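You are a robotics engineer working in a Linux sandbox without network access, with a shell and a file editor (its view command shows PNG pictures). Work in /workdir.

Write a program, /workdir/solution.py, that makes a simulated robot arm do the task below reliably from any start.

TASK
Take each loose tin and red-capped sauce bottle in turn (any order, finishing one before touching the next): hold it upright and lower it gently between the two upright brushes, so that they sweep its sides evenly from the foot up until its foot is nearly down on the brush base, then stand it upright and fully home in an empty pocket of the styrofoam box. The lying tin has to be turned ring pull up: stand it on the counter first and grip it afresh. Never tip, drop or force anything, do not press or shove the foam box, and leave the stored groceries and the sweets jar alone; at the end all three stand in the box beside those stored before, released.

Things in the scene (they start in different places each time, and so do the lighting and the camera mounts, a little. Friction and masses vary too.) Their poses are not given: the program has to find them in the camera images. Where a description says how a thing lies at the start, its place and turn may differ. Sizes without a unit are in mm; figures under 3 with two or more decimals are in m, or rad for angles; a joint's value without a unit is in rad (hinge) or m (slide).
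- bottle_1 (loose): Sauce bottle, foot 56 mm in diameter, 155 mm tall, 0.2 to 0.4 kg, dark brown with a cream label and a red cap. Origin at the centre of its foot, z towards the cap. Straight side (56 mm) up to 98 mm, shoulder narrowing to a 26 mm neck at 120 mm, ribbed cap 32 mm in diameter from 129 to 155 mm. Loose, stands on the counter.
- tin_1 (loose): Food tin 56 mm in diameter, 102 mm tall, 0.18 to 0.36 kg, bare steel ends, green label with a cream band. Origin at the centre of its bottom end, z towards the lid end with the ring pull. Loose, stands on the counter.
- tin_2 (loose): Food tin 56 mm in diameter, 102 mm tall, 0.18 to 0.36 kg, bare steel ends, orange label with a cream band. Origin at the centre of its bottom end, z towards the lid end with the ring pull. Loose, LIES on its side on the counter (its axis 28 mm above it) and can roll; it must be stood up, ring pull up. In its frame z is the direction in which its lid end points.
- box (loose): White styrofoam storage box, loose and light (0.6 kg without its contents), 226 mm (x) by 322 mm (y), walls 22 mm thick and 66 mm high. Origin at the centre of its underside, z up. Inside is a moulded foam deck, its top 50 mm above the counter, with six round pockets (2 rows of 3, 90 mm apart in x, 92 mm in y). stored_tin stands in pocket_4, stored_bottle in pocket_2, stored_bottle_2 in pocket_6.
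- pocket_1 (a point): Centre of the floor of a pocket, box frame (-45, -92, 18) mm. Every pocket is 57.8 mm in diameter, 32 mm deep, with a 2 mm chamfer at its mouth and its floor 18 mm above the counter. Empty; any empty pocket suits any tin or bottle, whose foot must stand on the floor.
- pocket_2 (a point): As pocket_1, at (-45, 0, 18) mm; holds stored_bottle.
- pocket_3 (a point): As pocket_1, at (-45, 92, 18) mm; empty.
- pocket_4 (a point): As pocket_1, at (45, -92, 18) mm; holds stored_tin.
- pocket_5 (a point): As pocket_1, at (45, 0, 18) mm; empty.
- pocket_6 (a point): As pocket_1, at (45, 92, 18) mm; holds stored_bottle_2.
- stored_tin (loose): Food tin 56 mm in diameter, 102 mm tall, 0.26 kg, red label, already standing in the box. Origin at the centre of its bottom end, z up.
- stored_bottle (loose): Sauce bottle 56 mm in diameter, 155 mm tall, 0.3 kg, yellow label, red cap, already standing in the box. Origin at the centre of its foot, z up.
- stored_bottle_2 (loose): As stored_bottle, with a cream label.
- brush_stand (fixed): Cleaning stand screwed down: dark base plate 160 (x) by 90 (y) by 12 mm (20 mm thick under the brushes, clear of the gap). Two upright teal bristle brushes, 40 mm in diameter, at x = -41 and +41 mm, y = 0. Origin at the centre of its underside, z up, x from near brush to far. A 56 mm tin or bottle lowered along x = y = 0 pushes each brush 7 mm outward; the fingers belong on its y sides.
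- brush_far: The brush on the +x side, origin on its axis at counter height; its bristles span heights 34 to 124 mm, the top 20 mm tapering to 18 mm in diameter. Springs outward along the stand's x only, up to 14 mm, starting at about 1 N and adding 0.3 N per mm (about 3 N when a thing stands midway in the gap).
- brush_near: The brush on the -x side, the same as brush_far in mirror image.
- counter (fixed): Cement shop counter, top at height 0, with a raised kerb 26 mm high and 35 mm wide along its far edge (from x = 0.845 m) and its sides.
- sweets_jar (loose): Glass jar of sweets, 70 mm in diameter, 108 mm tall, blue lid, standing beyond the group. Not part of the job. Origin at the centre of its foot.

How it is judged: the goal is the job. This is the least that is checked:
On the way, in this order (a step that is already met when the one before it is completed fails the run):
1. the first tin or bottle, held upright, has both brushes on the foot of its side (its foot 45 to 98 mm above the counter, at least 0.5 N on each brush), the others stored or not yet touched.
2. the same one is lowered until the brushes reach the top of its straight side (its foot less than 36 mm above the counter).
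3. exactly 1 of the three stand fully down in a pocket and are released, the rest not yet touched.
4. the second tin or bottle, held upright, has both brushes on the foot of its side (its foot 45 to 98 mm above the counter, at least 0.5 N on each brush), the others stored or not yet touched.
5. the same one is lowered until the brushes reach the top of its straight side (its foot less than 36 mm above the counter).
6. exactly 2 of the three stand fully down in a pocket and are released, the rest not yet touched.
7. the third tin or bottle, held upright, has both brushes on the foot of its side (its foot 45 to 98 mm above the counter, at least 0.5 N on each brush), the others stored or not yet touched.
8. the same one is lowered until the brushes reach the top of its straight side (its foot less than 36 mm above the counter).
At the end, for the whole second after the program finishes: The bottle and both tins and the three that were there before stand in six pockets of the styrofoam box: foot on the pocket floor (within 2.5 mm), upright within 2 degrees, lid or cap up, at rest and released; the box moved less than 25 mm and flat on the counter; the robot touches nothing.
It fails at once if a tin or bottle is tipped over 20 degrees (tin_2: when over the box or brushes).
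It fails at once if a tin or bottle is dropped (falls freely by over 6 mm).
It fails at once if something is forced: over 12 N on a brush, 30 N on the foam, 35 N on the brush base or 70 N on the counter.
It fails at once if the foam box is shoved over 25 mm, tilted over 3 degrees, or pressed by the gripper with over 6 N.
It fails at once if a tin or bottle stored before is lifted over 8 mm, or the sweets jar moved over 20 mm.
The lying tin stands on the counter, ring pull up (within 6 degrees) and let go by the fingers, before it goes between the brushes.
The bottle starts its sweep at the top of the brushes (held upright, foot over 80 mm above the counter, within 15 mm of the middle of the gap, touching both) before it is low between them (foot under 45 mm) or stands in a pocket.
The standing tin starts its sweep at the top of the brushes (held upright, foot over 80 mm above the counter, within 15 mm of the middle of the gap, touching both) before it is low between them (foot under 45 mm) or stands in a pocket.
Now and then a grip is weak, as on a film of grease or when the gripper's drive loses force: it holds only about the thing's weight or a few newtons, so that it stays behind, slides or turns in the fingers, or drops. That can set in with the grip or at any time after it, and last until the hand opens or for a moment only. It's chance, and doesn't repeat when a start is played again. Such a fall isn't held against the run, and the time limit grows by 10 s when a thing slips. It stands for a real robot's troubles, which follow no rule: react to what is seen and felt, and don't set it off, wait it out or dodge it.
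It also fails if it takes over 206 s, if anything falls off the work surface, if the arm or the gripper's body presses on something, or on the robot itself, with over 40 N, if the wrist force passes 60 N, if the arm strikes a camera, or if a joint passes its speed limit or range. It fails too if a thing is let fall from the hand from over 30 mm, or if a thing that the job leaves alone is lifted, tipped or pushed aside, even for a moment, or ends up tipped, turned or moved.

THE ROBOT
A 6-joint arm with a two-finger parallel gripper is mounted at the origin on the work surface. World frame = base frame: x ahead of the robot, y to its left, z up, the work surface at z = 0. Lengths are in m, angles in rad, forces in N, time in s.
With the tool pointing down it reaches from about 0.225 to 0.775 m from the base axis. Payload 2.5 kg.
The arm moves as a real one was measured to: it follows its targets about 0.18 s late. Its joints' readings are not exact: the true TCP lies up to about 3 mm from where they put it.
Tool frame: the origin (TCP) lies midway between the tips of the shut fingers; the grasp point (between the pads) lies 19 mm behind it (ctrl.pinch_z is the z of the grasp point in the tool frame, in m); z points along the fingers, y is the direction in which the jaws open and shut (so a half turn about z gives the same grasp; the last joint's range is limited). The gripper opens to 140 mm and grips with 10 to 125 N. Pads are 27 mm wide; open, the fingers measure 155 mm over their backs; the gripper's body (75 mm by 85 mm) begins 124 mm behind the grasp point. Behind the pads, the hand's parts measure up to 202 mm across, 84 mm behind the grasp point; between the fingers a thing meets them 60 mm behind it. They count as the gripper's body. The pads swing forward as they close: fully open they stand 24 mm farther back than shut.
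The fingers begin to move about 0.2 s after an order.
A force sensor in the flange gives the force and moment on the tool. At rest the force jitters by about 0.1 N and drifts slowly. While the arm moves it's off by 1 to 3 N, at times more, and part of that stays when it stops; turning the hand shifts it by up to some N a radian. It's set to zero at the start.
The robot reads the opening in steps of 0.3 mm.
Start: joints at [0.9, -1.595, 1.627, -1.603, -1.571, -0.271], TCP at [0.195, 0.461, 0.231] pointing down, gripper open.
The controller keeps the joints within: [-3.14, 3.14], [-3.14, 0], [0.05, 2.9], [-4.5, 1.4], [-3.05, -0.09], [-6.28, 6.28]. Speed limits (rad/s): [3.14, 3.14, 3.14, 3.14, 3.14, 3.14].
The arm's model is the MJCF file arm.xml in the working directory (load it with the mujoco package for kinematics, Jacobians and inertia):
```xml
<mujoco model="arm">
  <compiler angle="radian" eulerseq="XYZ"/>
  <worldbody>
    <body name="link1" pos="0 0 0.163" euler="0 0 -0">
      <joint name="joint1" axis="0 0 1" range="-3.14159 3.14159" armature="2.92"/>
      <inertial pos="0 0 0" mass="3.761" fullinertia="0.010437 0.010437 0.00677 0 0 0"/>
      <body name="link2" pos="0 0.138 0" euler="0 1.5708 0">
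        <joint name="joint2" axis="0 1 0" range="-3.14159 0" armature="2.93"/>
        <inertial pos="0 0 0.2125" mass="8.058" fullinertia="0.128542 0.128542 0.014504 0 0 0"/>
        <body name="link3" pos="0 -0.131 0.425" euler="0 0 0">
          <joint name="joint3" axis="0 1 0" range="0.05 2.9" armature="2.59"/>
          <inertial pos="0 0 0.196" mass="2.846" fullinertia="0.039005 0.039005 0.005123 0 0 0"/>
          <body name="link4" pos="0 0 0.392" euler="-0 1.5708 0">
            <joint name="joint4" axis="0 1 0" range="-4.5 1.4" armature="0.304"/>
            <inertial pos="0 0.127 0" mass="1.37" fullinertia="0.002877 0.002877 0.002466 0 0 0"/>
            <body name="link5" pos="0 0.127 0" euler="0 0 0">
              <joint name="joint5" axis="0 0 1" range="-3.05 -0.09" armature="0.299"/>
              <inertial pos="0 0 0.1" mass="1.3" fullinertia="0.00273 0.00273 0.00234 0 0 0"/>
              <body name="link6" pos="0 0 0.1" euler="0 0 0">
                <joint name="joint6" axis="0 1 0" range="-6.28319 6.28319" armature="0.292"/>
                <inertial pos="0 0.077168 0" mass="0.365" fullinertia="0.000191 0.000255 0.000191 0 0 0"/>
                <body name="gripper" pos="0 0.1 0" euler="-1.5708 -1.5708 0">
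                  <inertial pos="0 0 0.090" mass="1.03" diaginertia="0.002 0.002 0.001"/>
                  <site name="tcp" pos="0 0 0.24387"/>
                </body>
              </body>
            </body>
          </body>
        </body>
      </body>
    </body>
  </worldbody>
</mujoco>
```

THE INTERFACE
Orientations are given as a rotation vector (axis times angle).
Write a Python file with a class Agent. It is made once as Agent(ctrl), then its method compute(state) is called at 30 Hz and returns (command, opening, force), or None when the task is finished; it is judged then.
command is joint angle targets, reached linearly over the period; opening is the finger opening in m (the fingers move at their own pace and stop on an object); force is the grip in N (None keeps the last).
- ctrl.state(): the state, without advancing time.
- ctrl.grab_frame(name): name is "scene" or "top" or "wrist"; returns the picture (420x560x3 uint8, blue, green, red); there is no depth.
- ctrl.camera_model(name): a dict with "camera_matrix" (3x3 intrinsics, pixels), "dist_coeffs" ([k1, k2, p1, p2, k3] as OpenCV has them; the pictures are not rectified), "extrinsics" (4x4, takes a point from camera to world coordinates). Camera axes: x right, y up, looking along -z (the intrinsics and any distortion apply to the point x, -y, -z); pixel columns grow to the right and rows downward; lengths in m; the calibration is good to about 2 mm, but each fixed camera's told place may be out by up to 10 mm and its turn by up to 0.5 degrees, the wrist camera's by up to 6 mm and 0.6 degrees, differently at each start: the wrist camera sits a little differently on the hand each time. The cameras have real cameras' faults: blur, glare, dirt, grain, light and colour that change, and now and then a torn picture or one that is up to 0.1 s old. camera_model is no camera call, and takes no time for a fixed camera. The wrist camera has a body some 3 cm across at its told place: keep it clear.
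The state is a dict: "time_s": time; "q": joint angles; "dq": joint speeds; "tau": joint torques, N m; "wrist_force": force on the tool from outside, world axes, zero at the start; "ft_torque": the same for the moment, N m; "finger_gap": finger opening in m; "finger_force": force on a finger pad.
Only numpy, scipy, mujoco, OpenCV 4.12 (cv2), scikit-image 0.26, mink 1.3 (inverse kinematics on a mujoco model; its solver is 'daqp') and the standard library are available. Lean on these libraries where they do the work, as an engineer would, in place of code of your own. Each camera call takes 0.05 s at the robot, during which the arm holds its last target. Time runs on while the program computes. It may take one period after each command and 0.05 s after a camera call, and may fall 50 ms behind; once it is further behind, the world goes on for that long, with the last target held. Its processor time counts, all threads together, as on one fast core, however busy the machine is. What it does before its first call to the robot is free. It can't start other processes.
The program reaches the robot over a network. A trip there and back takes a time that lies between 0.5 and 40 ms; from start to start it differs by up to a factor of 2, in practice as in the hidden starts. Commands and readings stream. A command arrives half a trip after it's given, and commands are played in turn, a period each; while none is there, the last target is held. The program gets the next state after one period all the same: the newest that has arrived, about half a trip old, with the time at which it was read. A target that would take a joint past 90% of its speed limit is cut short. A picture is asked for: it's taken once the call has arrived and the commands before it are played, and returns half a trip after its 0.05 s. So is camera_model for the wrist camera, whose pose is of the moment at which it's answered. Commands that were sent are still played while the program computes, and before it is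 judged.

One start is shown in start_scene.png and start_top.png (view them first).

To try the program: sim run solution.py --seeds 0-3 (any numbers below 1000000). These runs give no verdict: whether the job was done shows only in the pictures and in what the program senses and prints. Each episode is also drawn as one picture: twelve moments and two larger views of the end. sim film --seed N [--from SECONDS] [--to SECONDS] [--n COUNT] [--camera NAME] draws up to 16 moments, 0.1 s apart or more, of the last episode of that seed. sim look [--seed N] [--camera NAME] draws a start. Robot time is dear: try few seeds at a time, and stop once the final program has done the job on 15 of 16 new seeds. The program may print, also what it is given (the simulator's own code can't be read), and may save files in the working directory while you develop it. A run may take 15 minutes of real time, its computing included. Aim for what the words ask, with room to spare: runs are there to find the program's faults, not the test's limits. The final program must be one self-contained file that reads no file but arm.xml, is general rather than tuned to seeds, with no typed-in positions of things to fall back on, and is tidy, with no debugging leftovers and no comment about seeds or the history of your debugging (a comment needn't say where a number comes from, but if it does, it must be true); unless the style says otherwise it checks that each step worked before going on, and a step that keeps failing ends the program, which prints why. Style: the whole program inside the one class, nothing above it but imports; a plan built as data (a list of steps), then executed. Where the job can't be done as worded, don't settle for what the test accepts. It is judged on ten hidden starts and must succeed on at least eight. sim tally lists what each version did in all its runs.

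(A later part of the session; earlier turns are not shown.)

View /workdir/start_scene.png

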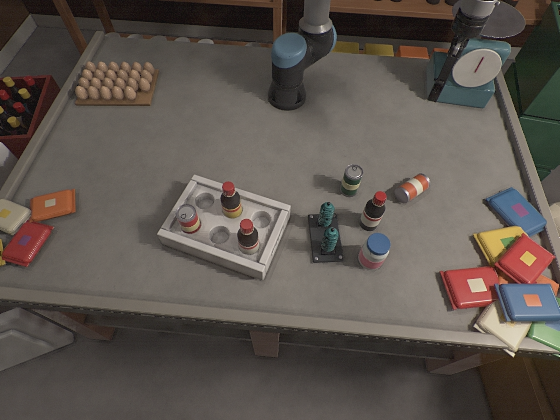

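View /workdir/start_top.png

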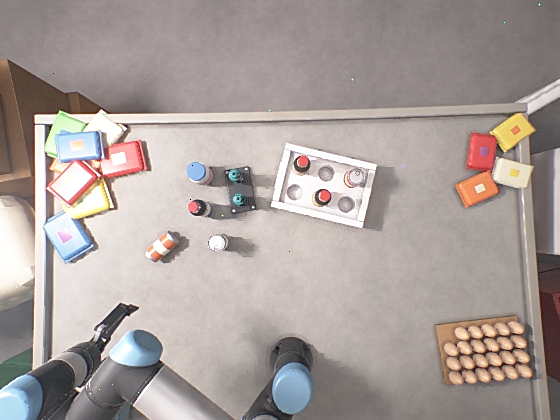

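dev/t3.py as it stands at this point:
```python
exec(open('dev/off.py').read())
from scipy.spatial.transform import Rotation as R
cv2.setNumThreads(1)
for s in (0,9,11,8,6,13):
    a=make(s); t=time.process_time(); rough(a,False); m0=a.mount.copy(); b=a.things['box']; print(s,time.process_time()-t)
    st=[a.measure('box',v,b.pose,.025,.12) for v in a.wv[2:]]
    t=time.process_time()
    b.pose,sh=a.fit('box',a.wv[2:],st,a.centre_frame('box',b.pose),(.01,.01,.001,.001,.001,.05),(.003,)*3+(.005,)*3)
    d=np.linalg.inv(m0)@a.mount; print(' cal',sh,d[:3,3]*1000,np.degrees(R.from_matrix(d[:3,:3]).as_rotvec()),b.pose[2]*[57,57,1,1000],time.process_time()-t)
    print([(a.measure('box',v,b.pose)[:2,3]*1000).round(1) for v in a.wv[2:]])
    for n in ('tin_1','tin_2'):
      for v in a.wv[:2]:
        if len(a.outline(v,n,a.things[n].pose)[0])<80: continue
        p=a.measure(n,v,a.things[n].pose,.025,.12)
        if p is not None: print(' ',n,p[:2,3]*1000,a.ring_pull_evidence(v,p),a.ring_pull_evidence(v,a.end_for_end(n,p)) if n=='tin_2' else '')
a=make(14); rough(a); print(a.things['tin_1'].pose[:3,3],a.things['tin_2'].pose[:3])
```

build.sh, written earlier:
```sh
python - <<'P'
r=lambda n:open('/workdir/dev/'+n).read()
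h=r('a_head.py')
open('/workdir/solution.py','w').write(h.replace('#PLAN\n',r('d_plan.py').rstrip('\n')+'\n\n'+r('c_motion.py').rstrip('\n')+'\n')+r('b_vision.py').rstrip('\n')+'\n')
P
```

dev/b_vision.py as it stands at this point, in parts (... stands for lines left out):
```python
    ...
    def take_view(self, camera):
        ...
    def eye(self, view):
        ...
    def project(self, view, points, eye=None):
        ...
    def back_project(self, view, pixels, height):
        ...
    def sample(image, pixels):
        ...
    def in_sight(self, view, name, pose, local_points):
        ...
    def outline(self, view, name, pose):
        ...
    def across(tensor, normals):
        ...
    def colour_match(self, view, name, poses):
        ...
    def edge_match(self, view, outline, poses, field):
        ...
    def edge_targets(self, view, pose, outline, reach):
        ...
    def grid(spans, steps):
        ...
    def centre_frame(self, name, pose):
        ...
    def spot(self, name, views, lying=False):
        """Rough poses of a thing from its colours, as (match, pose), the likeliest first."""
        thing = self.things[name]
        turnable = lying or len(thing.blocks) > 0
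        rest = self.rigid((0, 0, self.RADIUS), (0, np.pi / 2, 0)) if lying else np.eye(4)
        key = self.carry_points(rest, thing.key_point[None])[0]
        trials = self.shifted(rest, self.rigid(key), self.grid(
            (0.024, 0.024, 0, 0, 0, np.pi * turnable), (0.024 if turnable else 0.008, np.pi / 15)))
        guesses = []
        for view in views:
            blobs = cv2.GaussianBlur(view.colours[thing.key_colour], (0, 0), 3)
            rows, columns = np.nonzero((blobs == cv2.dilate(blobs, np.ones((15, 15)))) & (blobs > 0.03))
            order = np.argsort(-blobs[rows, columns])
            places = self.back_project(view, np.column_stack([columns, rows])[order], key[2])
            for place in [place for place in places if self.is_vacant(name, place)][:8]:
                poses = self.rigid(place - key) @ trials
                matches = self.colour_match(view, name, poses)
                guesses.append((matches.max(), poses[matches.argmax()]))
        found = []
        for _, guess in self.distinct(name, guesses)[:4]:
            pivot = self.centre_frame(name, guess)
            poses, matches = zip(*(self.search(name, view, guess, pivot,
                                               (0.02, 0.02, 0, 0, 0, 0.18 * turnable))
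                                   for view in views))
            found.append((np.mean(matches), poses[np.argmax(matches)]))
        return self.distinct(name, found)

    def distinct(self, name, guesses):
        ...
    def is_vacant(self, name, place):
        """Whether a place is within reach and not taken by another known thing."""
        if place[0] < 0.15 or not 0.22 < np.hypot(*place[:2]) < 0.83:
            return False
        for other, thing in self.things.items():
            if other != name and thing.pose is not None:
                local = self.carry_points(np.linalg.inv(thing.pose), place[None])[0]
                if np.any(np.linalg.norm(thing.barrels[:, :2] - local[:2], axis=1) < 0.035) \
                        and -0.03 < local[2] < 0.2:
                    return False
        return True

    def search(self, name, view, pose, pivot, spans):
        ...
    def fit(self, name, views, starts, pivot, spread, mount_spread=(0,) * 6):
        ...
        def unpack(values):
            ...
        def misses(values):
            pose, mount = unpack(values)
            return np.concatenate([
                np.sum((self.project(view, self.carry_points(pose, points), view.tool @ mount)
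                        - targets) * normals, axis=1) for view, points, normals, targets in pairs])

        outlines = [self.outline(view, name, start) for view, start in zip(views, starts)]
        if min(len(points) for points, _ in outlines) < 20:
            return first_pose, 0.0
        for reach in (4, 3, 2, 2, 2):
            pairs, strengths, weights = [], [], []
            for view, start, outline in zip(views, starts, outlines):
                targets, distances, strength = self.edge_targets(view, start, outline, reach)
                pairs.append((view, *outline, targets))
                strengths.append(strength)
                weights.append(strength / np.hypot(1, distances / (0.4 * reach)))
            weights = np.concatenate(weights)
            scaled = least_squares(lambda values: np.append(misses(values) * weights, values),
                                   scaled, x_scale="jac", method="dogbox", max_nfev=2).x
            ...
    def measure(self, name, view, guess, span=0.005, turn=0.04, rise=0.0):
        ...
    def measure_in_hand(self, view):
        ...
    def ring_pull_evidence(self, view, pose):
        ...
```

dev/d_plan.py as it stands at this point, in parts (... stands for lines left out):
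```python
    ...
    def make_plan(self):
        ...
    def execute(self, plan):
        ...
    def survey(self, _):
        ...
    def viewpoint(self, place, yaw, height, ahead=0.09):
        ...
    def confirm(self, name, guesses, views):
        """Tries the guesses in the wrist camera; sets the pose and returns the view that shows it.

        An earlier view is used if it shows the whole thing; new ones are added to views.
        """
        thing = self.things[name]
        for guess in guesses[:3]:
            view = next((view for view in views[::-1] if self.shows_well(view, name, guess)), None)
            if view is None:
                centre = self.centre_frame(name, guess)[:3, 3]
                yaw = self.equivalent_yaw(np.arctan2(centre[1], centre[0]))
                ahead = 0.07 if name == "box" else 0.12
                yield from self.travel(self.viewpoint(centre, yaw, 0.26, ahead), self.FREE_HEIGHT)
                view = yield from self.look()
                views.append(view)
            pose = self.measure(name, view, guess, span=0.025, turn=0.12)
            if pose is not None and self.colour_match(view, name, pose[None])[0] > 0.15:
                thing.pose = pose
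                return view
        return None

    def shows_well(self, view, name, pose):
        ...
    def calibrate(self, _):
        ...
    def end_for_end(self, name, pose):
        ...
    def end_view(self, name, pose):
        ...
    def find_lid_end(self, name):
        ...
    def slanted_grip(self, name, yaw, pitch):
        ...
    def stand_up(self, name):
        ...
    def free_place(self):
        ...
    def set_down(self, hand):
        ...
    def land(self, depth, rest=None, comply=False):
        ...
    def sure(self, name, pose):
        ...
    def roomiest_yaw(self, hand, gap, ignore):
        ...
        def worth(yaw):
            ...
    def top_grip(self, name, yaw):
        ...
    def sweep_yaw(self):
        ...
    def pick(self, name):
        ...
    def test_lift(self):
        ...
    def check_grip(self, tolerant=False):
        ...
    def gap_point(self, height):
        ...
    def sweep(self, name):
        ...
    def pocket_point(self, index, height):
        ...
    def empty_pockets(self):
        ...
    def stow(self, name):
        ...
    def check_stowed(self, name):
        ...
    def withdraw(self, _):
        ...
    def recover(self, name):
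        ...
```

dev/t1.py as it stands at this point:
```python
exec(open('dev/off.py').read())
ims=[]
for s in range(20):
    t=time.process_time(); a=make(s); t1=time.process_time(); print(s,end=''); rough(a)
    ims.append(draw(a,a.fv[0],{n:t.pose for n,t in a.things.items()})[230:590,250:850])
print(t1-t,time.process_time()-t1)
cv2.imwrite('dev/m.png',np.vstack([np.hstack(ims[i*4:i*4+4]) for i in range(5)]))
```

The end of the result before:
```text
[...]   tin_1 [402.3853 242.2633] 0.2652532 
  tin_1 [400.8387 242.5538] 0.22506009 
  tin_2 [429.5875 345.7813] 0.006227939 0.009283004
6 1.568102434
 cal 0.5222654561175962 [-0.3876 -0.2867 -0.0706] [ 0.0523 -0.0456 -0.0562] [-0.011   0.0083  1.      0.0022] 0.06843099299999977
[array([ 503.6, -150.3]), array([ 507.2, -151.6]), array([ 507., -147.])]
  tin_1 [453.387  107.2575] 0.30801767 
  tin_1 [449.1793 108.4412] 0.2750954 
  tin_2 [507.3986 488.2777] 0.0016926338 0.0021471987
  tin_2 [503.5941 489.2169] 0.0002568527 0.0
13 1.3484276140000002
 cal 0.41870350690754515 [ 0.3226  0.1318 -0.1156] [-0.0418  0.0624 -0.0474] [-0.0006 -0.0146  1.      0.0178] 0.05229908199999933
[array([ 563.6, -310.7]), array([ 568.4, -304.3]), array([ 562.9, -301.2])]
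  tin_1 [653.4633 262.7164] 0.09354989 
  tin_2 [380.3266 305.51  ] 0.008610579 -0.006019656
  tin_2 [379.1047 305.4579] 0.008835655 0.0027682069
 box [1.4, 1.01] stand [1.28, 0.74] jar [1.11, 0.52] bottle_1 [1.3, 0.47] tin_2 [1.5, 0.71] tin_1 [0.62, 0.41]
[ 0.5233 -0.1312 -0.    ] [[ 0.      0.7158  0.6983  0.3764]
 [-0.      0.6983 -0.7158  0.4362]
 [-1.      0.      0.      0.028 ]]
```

```bash
cd /workdir; sed -i 's/scaled, x_scale="jac", method="dogbox", max_nfev=2).x/scaled, method="lm", ftol=0.01).x/' dev/b_vision.py; sh dev/build.sh
cat >> dev/t3.py <<'E'
a.things['tin_1'].pose=None
od=a.distinct
def d(n,g):
    for m,p in sorted(g,key=lambda x:-x[0]): print(round(m,2),p[:3,3],a.is_vacant(n,a.centre_frame(n,p)[:3,3]))
    print(); return od(n,g)
a.distinct=d; a.spot('tin_1',a.fv); print({n:t.pose[:2,3] for n,t in a.things.items() if t.pose is not None})
E
OMP_NUM_THREADS=1 python dev/t3.py
```

```text
0 1.6337743670000002
 cal 0.690224291155311 [-2.4955  3.0744  1.8729] [ 0.1675 -0.2526 -0.6617] [-0.0426  0.0451  1.     -0.1425] 0.10680980900000003
[array([ 556.2, -185.4]), array([ 556.3, -185.6]), array([ 556.1, -185.2])]
  tin_1 [364.7237 256.8143] 0.19515608 
  tin_1 [362.1579 258.1999] 0.048288103 
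  tin_2 [388.8863 352.804 ] 0.010906097 0.006359308
9 1.4306608240000003
 cal 0.747509744478129 [-2.5991  0.4192  1.1328] [-0.232   0.1832 -0.2678] [ 0.1051 -0.0573  1.     -0.0991] 0.10174744099999966
[array([ 538.9, -213.5]), array([ 539. , -213.3]), array([ 538.9, -213.5])]
  tin_1 [438.2089 221.0498] 0.22597086 
  tin_1 [435.3418 221.8367] 0.21039012 
  tin_2 [284.6912 315.2073] 0.005508259 0.006572329
  tin_2 [291.3727 312.6941] 0.008440981 0.0031781276
11 1.6245378810000002
 cal 0.767031118587048 [-1.7461  5.5905  3.9025] [-0.2151  0.4584 -0.8033] [ 0.0414 -0.0625  1.     -0.3044] 0.07170605199999969
[array([ 417.3, -303.2]), array([ 418.6, -302.8]), array([ 417.9, -302.7])]
  tin_1 [643.2927 181.4721] 0.27326065 
  tin_2 [380.0766 469.7361] 0.006883827 0.018179359
  tin_2 [380.3185 468.5048] 0.004693879 0.038729794
8 1.6710908289999988
 cal 0.8037296037296038 [1.3841 2.292  2.0719] [-0.0352  0.2272 -0.1444] [ 0.0624  0.0409  1.     -0.1895] 0.08403297499999951
[array([593.7, -89.9]), array([593.8, -90.3]), array([593.7, -89.8])]
  tin_1 [404.4488 242.1584] 0.27682465 
  tin_1 [402.7353 243.2367] 0.2247864 
  tin_2 [431.5813 346.0279] 0.006323982 0.007777663
6 1.859181615999999
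 cal 0.7487024221453287 [-2.587   1.0039 -0.3881] [ 0.1294 -0.0703 -0.4439] [-0.1431  0.02    1.      0.0812] 0.0844395450000004
[array([ 505.6, -148.3]), array([ 505.4, -149.1]), array([ 505.3, -148.3])]
  tin_1 [453.578  109.7481] 0.31197688 
  tin_1 [451.1646 111.2527] 0.30382258 
  tin_2 [510.0551 489.3634] 0.0018302462 0.0024662502
  tin_2 [507.7068 490.9657] -1.7052516e-06 0.0
13 1.3321691199999997
 cal 0.774416135881104 [-3.5206  1.5137 -0.5734] [-0.3032  0.2653 -0.4749] [ 0.0095 -0.1224  1.      0.1167] 0.08062944599999966
[array([ 562.1, -305.1]), array([ 562.4, -304.5]), array([ 562.2, -305.2])]
  tin_1 [653.6359 266.7868] 0.09660422 
  tin_2 [379.6282 311.0398] 0.008516783 -0.00645441
  tin_2 [379.691  311.6765] 0.009092677 0.0028557943
 box [1.4, 1.01] stand [1.28, 0.74] jar [1.11, 0.52] bottle_1 [1.3, 0.47] tin_2 [1.5, 0.71] tin_1 [0.62, 0.41]
[ 0.5233 -0.1312 -0.    ] [[ 0.      0.7158  0.6983  0.3764]
 [-0.      0.6983 -0.7158  0.4362]
 [-1.      0.      0.      0.028 ]]
0.22 [0.5472 0.3193 0.    ] True
0.21 [ 0.5465 -0.2349  0.    ] False
0.18 [0.4708 0.1835 0.    ] True
0.14 [0.3574 0.278  0.    ] False
0.11 [0.4358 0.6758 0.    ] True
0.1 [0.3915 0.2598 0.    ] False
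0.1 [ 0.5003 -0.1277 -0.    ] True
0.1 [ 0.5191 -0.1148 -0.    ] True
0.09 [ 0.4644 -0.2916 -0.    ] True
0.08 [ 0.4018 -0.0875 -0.    ] True
0.08 [ 0.1324  0.6487 -0.    ] False

0.99 [0.5257 0.3078 0.    ] False
0.62 [ 0.5233 -0.1312 -0.    ] True
0.47 [0.4923 0.19   0.    ] False
0.41 [0.4128 0.6988 0.    ] True

{'box': array([ 0.4883, -0.1513]), 'stand': array([0.5564, 0.1828]), 'jar': array([0.6821, 0.3137]), 'bottle_1': array([0.3661, 0.2774]), 'tin_2': array([0.3764, 0.4362])}
```

```bash
cd /workdir; sed -i 's/and -0.03 < local\[2\] < 0.2:/and 0 < local[2] < thing.barrels[:, 3].max():/' dev/b_vision.py; sh dev/build.sh
cat > dev/go.sh <<'E'
cd /workdir; sh dev/build.sh
for s in "$@"; do ( sim run dev/dbg.py --seeds $s > dev/runs/out$s.txt 2>&1; id=$(grep -o 'id [0-9.]*' dev/runs/out$s.txt | tail -1| cut -d' ' -f2); [ -n "$id" ] && mv dev/runs/$id.txt dev/runs/s$s.txt && mv dev/runs/$id.pk dev/runs/s$s.pk; cat dev/runs/out$s.txt ) ; done
E
time sh dev/go.sh 2; cat dev/runs/s2.txt
```

```text
seed 2: ran (39.23 s, 4.03 s of it while the program computed)
  peaks (forces smoothed over 0.04 s; joint_speed as a share of its limit): {'wrist_N': 2.27, 'joint_speed': 0.56}
  printed:
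    12.2 s, survey box: tin_1 was not found
    19.4 s, survey box: tin_1 was not found
    28.0 s, survey box: a pose is out of the arm's reach
    37.6 s, survey box: tin_1 was not found
    Stopped: box failed 4 times.
    id 0.4550
seed 2 drawn, picture: /workdir/pics/film_23_2.png
1 run
   0.0 survey box [194.6 460.6 231.2  67.1   0. ]
   2.6    fit tin_2 [2] [337.5 475.2  28. ] yaw -56.7 share 0.78 col 0.58
   4.2    fit jar [3] [614.8 338.4  -0. ] yaw 0.0 share 0.69 col 0.17
   4.2    fit bottle_1 [3] [501.4 224.8  -0. ] yaw 0.0 share 0.75 col 0.73
   5.8    fit tin_1 [4] [427.7 127.1  -0. ] yaw 0.0 share 0.81 col 0.08
   7.2    fit tin_1 [5] [499.4 -99.7  -0. ] yaw 0.0 share 0.67 col 0.06
   9.9    fit tin_1 [6] [163.8 629.1  -0. ] yaw 0.0 share 0.03 col 0.06
   9.9    fit tin_1 [4] [433.9 123.9  -0. ] yaw 0.0 share 0.68 col 0.07
   9.9    fit tin_1 [4] [348.7 240.3  -0. ] yaw 0.0 share 0.03 col 0.06
  12.2    fit tin_1 [7] [548.9 196.5  -0. ] yaw 0.0 share 0.37 col 0.06
  12.2 !! survey tin_1 was not found
  12.2 survey box [439.6 144.6 260.   18.2   0. ]
  14.9    fit tin_2 [10] [337.4 475.3  28. ] yaw -56.8 share 0.83 col 0.89
  16.4    fit jar [11] [614.7 338.4  -0. ] yaw 0.0 share 0.76 col 0.17
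  16.4    fit bottle_1 [11] [501.4 224.8  -0. ] yaw 0.0 share 0.80 col 0.74
  18.0    fit tin_1 [12] [427.7 127.1  -0. ] yaw 0.0 share 0.79 col 0.08
  18.0    fit tin_1 [12] [387.1 239.4  -0. ] yaw 0.0 share 0.04 col 0.06
  18.0    fit tin_1 [12] [310.7 200.   -0. ] yaw 0.0 share 0.01 col 0.06
  18.0    fit tin_1 [12] [433.8 123.9  -0. ] yaw 0.0 share 0.65 col 0.07
  19.4    fit tin_1 [13] [549.4 105.1  -0. ] yaw 0.0 share 0.53 col 0.06
  19.4    fit tin_1 [12] [412.7 -18.7  -0. ] yaw 0.0 share 0.13 col 0.06
  19.4 !! survey tin_1 was not found
  19.4 survey box [440.2  79.1 260.   10.2   0. ]
  22.4    fit tin_2 [16] [337.4 475.5  28. ] yaw -56.8 share 0.78 col 0.58
  23.9    fit jar [17] [614.7 338.4  -0. ] yaw 0.0 share 0.71 col 0.17
  23.9    fit bottle_1 [17] [501.4 224.8  -0. ] yaw 0.0 share 0.76 col 0.74
  25.5    fit tin_1 [18] [428. 127.  -0.] yaw 0.0 share 0.80 col 0.08
  25.5    fit tin_1 [18] [365.  114.9  -0. ] yaw 0.0 share 0.18 col 0.06
  25.5    fit tin_1 [18] [293.2  15.6  -0. ] yaw 0.0 share 0.04 col 0.07
  25.5    fit tin_1 [18] [433.9 123.9  -0. ] yaw 0.0 share 0.65 col 0.07
  27.1    fit tin_1 [19] [181.5 212.7  -0. ] yaw 0.0 share 0.01 col 0.06
  28.0 !! survey a pose is out of the arm's reach
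  28.0 survey box [162.8 117.9 260.   28.8   0. ]
  30.6    fit tin_2 [22] [337.4 475.5  28. ] yaw -56.7 share 0.77 col 0.57
  32.1    fit jar [23] [614.7 338.3  -0. ] yaw 0.0 share 0.69 col 0.17
  32.1    fit bottle_1 [23] [501.5 224.8  -0. ] yaw 0.0 share 0.74 col 0.73
  33.7    fit tin_1 [24] [427.7 127.1  -0. ] yaw 0.0 share 0.80 col 0.08
  35.7    fit tin_1 [25] [ 560.4 -294.6   -0. ] yaw 0.0 share 0.90 col 0.07
  37.6    fit tin_1 [26] [573.  138.2  -0. ] yaw 0.0 share 0.48 col 0.12
  37.6    fit tin_1 [26] [426.8 126.2  -0. ] yaw 0.0 share 0.79 col 0.08
  37.6    fit tin_1 [22] [210.8 338.7  -0. ] yaw 0.0 share 0.04 col 0.06
  37.6    fit tin_1 [24] [432.2 -24.2  -0. ] yaw 0.0 share 0.16 col 0.06
  37.6 !! survey tin_1 was not found

real	1m28.529s
user	0m0.059s
sys	0m0.036s
```

```bash
cd /workdir; python - <<'E'
p='dev/d_plan.py'; s=open(p).read()
s=s.replace('''            if pose is not None and self.colour_match(view, name, pose[None])[0] > 0.15:
''','''            if pose is not None and self.is_vacant(name, self.centre_frame(name, pose)[:3, 3]) and (
                    self.colour_match(view, name, pose[None])[0] > 0.12
                    or name.startswith("tin") and self.ring_pull_evidence(view, pose) > self.RING_PULL):
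''')
open(p,'w').write(s)
p='dev/b_vision.py'; s=open(p).read()
s=s.replace('''        return self.distinct(name, found)
''','''        found = self.distinct(name, found)
        return [(match, pose) for match, pose in found if match > max(0.45, 0.6 * found[0][0])]
''')
open(p,'w').write(s)
E
time sh dev/go.sh 2; cat dev/runs/s2.txt
```

```text
seed 2: ran (28.87 s, 1.23 s of it while the program computed)
  peaks (forces smoothed over 0.04 s; joint_speed as a share of its limit): {'wrist_N': 4.95, 'joint_speed': 0.75}
  printed:
    27.1 s, sweep bottle_1: it slid 9 mm and turned 1 degrees in the fingers
    Stopped at sweep bottle_1: no recovery yet.
    id 0.4550
seed 2 drawn, picture: /workdir/pics/film_24_2.png
1 run
   0.0 survey box [194.6 460.6 231.2  67.1   0. ]
   2.6    fit tin_2 [2] [337.5 475.2  28. ] yaw -56.7 share 0.77 col 0.59
   4.2    fit jar [3] [614.7 338.4  -0. ] yaw 0.0 share 0.72 col 0.17
   4.2    fit bottle_1 [3] [501.4 224.7  -0. ] yaw 0.0 share 0.75 col 0.74
   5.8    fit tin_1 [4] [427.7 127.1  -0. ] yaw 0.0 share 0.81 col 0.09
   5.8    ring 0.199
   7.2    fit stand [5] [602.6 132.6   0. ] yaw -167.1 share 0.76 col 0.91
   8.8    fit box [6] [ 531.8 -197.     0. ] yaw -8.2 share 0.67 col 0.58
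   8.8 calibrate box [ 471.7 -159.6  260.   -18.7    0. ]
  10.8    fit box [7] [ 534.8 -190.7    0. ] yaw -8.3 share 0.83 col 0.32
  12.9    fit box [8] [ 531.9 -197.9    0. ] yaw -8.2 share 0.60 col 0.51
  15.1    fit box [9] [ 538.7 -200.4    0. ] yaw -8.2 share 0.63 col 0.59
  15.1    fit box [6, 7, 8, 9] [ 537.  -196.1   -0.4] yaw -8.2 share 0.81 col 0.59
  15.1    MOUNT [-0.8  4.   4.6] [-0.02, 0.26, 0.04]
  15.1    fit tin_2 [2] [338.7 480.8  28. ] yaw -56.7 share 0.81 col 0.59
  15.1    fit jar [3] [617.9 343.1  -0. ] yaw 0.0 share 0.70 col 0.17
  15.1    fit bottle_1 [3] [503.4 228.4  -0. ] yaw 0.0 share 0.77 col 0.76
  15.1    fit tin_1 [4] [434.2 129.7  -0. ] yaw 0.0 share 0.70 col 0.06
  15.1    fit stand [5] [606.6 136.3   0. ] yaw -167.2 share 0.74 col 0.92
  15.1 stand_up bottle_1 [ 524.7 -246.5  200.    81.8    0. ]
  15.1 pick bottle_1 [ 524.7 -246.5  200.    81.8    0. ]
  17.6    fit bottle_1 [10] [502.6 228.5  -0. ] yaw 0.0 share 0.84 col 0.62
  19.1 close_on bottle_1 [502.6 228.5 121.4  12.8   0. ]
  20.7    fit bottle_1 [11] [501.8 227.9   7.8] yaw -0.1 share 0.85 col 0.73
  20.7    inhand [  0.    0.  -13.6] 0.0 -> [-1.8  0.4 -9.7] -0.5
  20.7 sweep bottle_1 [502.6 228.5 133.4  12.8   0. ]
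  22.9    fit bottle_1 [12] [603.8 135.6 138.7] yaw 0.1 share 0.76 col 0.64
  22.9    inhand [  0.    0.  -13.6] 0.0 -> [ -0.6   0.3 -12.7] 0.9
  22.9    fit stand [12] [606.6 135.3   0. ] yaw -166.9 share 0.70 col 0.58
  26.9    feel False foot 20.0 moved [   0.    0. -115.] Fmax [1.2 0.9 4.6]
  27.1    fit bottle_1 [13] [607.1 135.   28.1] yaw 0.6 share 0.85 col 0.37
  27.1    inhand [  0.    0.  -13.6] 0.0 -> [  3.5   0.3 -21.9] 1.3
  27.1 !! sweep it slid 9 mm and turned 1 degrees in the fingers
  27.1 recover bottle_1 [606.6 135.3 141.4  13.1   0. ]
  27.6 !! recover no recovery yet

real	1m0.409s
user	0m0.077s
sys	0m0.038s
```

```bash
cd /workdir; cat > dev/show.py <<'E'
import sys
exec(open('dev/off.py').read())
def load(seed):
    D=pickle.load(open(f'dev/runs/s{seed}.pk','rb'))
    a=A.__new__(A); a.ctrl=Fake(); a.ctrl.pinch_z=-0.0188; a.held=None; a.things=a.build_things(); a.build_world(); a.cameras=D['cams']
    a.arm=mink.Configuration(mujoco.MjModel.from_xml_path('arm.xml')); a.D=D
    def view(k):
        V=D['V'][k]; a.ctrl.r=[dict(im=i,st=V['st']) for i in V['im']]; a.ctrl.i=0
        a.mount=V['mount']; a.held=V['held']; a.in_hand=V['in_hand']
        for n,p in V['poses'].items(): a.things[n].pose=p
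        v=a.take_view(V['cam']); v.raw=V['im'][-1]; return v
    a.view=view; return a
def tile(ims,n):
    ims=ims+[0*ims[0]]*(-len(ims)%n); return np.vstack([np.hstack(ims[i:i+n]) for i in range(0,len(ims),n)])
if __name__=='__main__' and len(sys.argv)>1:
    ims=[]
    for arg in sys.argv[1:]:
        seed,ks=arg.split(':'); a=load(seed)
        for k in map(int,ks.split(',')):
            v=a.view(k); im=draw(a,v,{f[0]:f[2] for f in a.D['F'] if f[1]==[k]})[:720,200:920].copy()
            cv2.putText(im,f'{seed}:{k}',(5,25),0,.8,(0,255,255),2); ims.append(im)
    cv2.imwrite('dev/m.png',tile(ims,min(3,len(ims))))
E
cat > dev/fl.py <<'E'
import sys,pickle,numpy as np
np.set_printoptions(precision=2,suppress=True,linewidth=200)
D=pickle.load(open(f'dev/runs/s{sys.argv[1]}.pk','rb')); k=int(sys.argv[4]) if len(sys.argv)>4 else 1
for t,F,M,g,ff,h,q in [l for l in D['L'] if float(sys.argv[2])<=l[0]<=float(sys.argv[3])][::k]: print('%.2f'%t,F,M,'gap %.1f ff %.1f'%(g*1000,ff),h[:3]*1000)
E
python dev/show.py 2:10,11,12,13; python dev/fl.py 2 19 27.5 4
```

View /workdir/dev/m.png

```text
19.01 [-1.1  -0.52  0.17] [-0.   -0.02 -0.02] gap 51.9 ff 0.0 [502.64 228.52 121.38]
19.14 [-1.17 -0.75  0.31] [-0.01 -0.01 -0.01] gap 51.9 ff 0.0 [502.64 228.52 121.38]
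19.27 [-1.21 -0.87  0.17] [ 0.01 -0.01 -0.  ] gap 51.9 ff 0.0 [502.64 228.52 121.38]
19.41 [-1.15 -0.57  0.11] [-0.01 -0.01 -0.02] gap 44.5 ff 0.0 [502.64 228.52 121.38]
19.54 [-0.9  -0.16  0.29] [-0.01 -0.01 -0.02] gap 34.1 ff 0.0 [502.64 228.52 121.38]
19.68 [-2.29 -0.36  4.46] [ 0.09  0.36 -0.03] gap 29.2 ff 58.8 [502.64 228.52 121.38]
19.81 [-2.3  -0.05  4.15] [ 0.08  0.36 -0.03] gap 29.2 ff 58.8 [502.64 228.52 121.38]
19.94 [-2.18  0.07  4.28] [ 0.09  0.36 -0.01] gap 29.2 ff 58.8 [502.64 228.52 121.46]
20.07 [-1.48 -0.34  1.76] [ 0.12  0.2  -0.03] gap 29.2 ff 58.8 [502.64 228.52 126.14]
20.21 [-1.   -0.34 -4.32] [-0.01 -0.01 -0.03] gap 29.2 ff 58.8 [502.64 228.52 132.69]
20.34 [-0.63 -1.64 -3.76] [ 0.01 -0.01 -0.  ] gap 29.2 ff 58.8 [502.64 228.52 133.38]
20.48 [-0.59 -0.85 -3.56] [ 0.01  0.01 -0.01] gap 29.2 ff 58.8 [502.64 228.52 133.38]
20.61 [-0.69 -0.75 -3.87] [ 0.02 -0.01 -0.02] gap 29.2 ff 58.8 [502.64 228.52 133.38]
20.91 [-1.   -1.   -3.98] [ 0.01 -0.02 -0.  ] gap 29.2 ff 58.8 [502.64 228.52 133.91]
21.04 [-0.9  -0.28 -4.27] [ 0.02 -0.   -0.  ] gap 29.2 ff 58.8 [502.64 228.52 144.41]
21.18 [-1.61 -0.66 -5.07] [ 0.01  0.   -0.02] gap 29.2 ff 58.8 [502.64 228.52 171.36]
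21.31 [-1.18  0.86 -5.2 ] [ 0.02 -0.02 -0.02] gap 29.2 ff 58.8 [502.64 228.52 207.66]
21.44 [-1.43 -1.77 -4.45] [ 0.01 -0.01 -0.02] gap 29.2 ff 58.8 [502.64 228.52 240.2 ]
21.57 [-2.37 -1.71 -3.61] [ 0.02 -0.03 -0.01] gap 29.2 ff 58.8 [503.5  227.75 258.18]
21.71 [-2.23 -0.81 -1.89] [ 0.08  0.08 -0.02] gap 29.2 ff 58.8 [513.18 219.16 261.38]
21.84 [-1.27 -0.87 -3.55] [ 0.19  0.2  -0.03] gap 29.2 ff 58.7 [535.09 199.73 261.38]
21.98 [-2.   -1.14 -3.17] [ 0.17  0.19 -0.01] gap 29.2 ff 58.7 [563.5  174.52 261.38]
22.11 [-1.17 -1.14 -2.55] [ 0.06  0.04 -0.02] gap 29.2 ff 58.8 [588.91 151.98 261.38]
22.24 [-0.27 -2.75 -4.48] [-0.09 -0.13 -0.02] gap 29.2 ff 58.8 [603.49 139.04 261.38]
22.38 [ 0.85 -2.47 -2.97] [-0.17 -0.22 -0.01] gap 29.2 ff 58.8 [606.59 136.29 261.38]
22.51 [-0.62 -1.21 -3.58] [-0.11 -0.13 -0.01] gap 29.2 ff 58.8 [606.59 136.29 261.38]
22.64 [-1.03 -1.06 -3.1 ] [-0.03 -0.09 -0.03] gap 29.2 ff 58.8 [606.59 136.29 261.38]
22.77 [-1.22 -1.19 -3.19] [-0.01 -0.01 -0.  ] gap 29.2 ff 58.8 [606.59 136.29 261.38]
22.91 [-1.56 -0.75 -3.47] [-0.   -0.01 -0.02] gap 29.2 ff 58.8 [606.6  136.24 261.11]
23.22 [-0.98 -0.3  -2.84] [ 0.02 -0.01 -0.02] gap 29.2 ff 58.8 [606.64 135.32 256.38]
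23.35 [-0.94 -0.59 -3.29] [-0.01 -0.01 -0.03] gap 29.2 ff 58.8 [606.64 135.32 256.38]
23.48 [-1.15 -1.03 -3.17] [-0.02 -0.02 -0.03] gap 29.2 ff 58.8 [606.64 135.32 256.38]
23.62 [-1.02 -0.98 -3.01] [-0.01 -0.02 -0.02] gap 29.2 ff 58.8 [606.64 135.32 256.38]
23.75 [-0.91 -0.98 -2.68] [ 0.01 -0.03 -0.02] gap 29.2 ff 58.8 [606.64 135.32 256.38]
23.88 [-1.01 -0.92 -2.44] [-0.01 -0.01 -0.02] gap 29.2 ff 58.8 [606.64 135.32 251.05]
24.02 [-0.87 -1.13 -3.13] [-0.    0.   -0.01] gap 29.2 ff 58.8 [606.64 135.32 245.72]
24.15 [-0.56 -0.74 -3.22] [ 0.01 -0.02  0.  ] gap 29.2 ff 58.8 [606.64 135.32 240.38]
24.28 [-1.16 -1.47 -3.32] [ 0.   -0.03 -0.02] gap 29.2 ff 58.8 [606.64 135.32 235.05]
24.42 [-1.39 -1.33 -3.14] [-0.01  0.01 -0.03] gap 29.2 ff 58.8 [606.64 135.32 229.72]
24.55 [-0.42 -1.16  0.27] [ 0.   -0.03 -0.02] gap 29.2 ff 58.9 [606.64 135.32 224.38]
24.68 [-0.89 -1.    0.92] [ 0.01  0.02 -0.03] gap 29.2 ff 59.0 [606.64 135.32 219.05]
24.82 [-1.41 -0.48 -2.15] [ 0.01 -0.01 -0.01] gap 29.2 ff 58.9 [606.64 135.32 213.72]
24.95 [-0.33 -0.1  -1.67] [ 0.01 -0.02 -0.02] gap 29.2 ff 58.9 [606.64 135.32 208.38]
25.08 [-0.91 -0.88 -1.92] [ 0.   -0.02 -0.04] gap 29.2 ff 58.9 [606.64 135.32 203.05]
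25.22 [-0.77 -0.57 -1.79] [ 0.   -0.02 -0.01] gap 29.2 ff 58.9 [606.64 135.32 197.72]
25.35 [-1.75 -1.4  -2.04] [ 0.02 -0.01 -0.03] gap 29.2 ff 58.9 [606.64 135.32 192.38]
25.48 [-1.74 -1.13 -1.11] [-0.01 -0.01 -0.03] gap 29.2 ff 58.9 [606.64 135.32 187.05]
25.62 [-1.18 -0.9  -1.6 ] [ 0.01 -0.02 -0.02] gap 29.2 ff 58.9 [606.64 135.32 181.72]
25.75 [-0.76 -1.19 -0.85] [-0.   -0.03 -0.01] gap 29.2 ff 58.9 [606.64 135.32 176.38]
25.88 [-0.34 -1.   -1.6 ] [ 0.01 -0.03 -0.04] gap 29.2 ff 58.9 [606.64 135.32 171.05]
26.02 [-0.89 -0.96 -0.92] [ 0.    0.   -0.02] gap 29.2 ff 58.9 [606.64 135.32 165.72]
26.15 [-1.18 -0.93 -1.87] [-0.   -0.01 -0.02] gap 29.2 ff 58.9 [606.64 135.32 160.38]
26.28 [-1.57 -0.81 -2.31] [ 0.02 -0.01 -0.04] gap 29.2 ff 58.9 [606.64 135.32 155.05]
26.42 [-0.7  -0.43 -1.31] [ 0.   -0.01 -0.02] gap 29.2 ff 58.9 [606.64 135.32 149.72]
26.55 [-1.17 -1.61 -2.  ] [ 0.    0.   -0.04] gap 29.2 ff 58.9 [606.64 135.32 144.38]
26.68 [-1.03 -0.96 -1.21] [-0.02 -0.01 -0.03] gap 29.2 ff 58.9 [606.64 135.32 141.38]
26.82 [-1.32 -1.03 -1.13] [ 0.01 -0.03 -0.03] gap 29.2 ff 58.9 [606.64 135.32 141.38]
26.95 [-1.25 -1.06 -1.35] [ 0.01 -0.05 -0.02] gap 29.2 ff 58.9 [606.64 135.32 141.38]
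27.08 [-1.06 -0.86 -1.46] [ 0.01 -0.04 -0.02] gap 29.2 ff 58.9 [606.64 135.32 141.38]
27.39 [-1.3  -0.9  -1.51] [ 0.02 -0.04 -0.02] gap 29.2 ff 58.9 [606.64 135.32 141.38]
```

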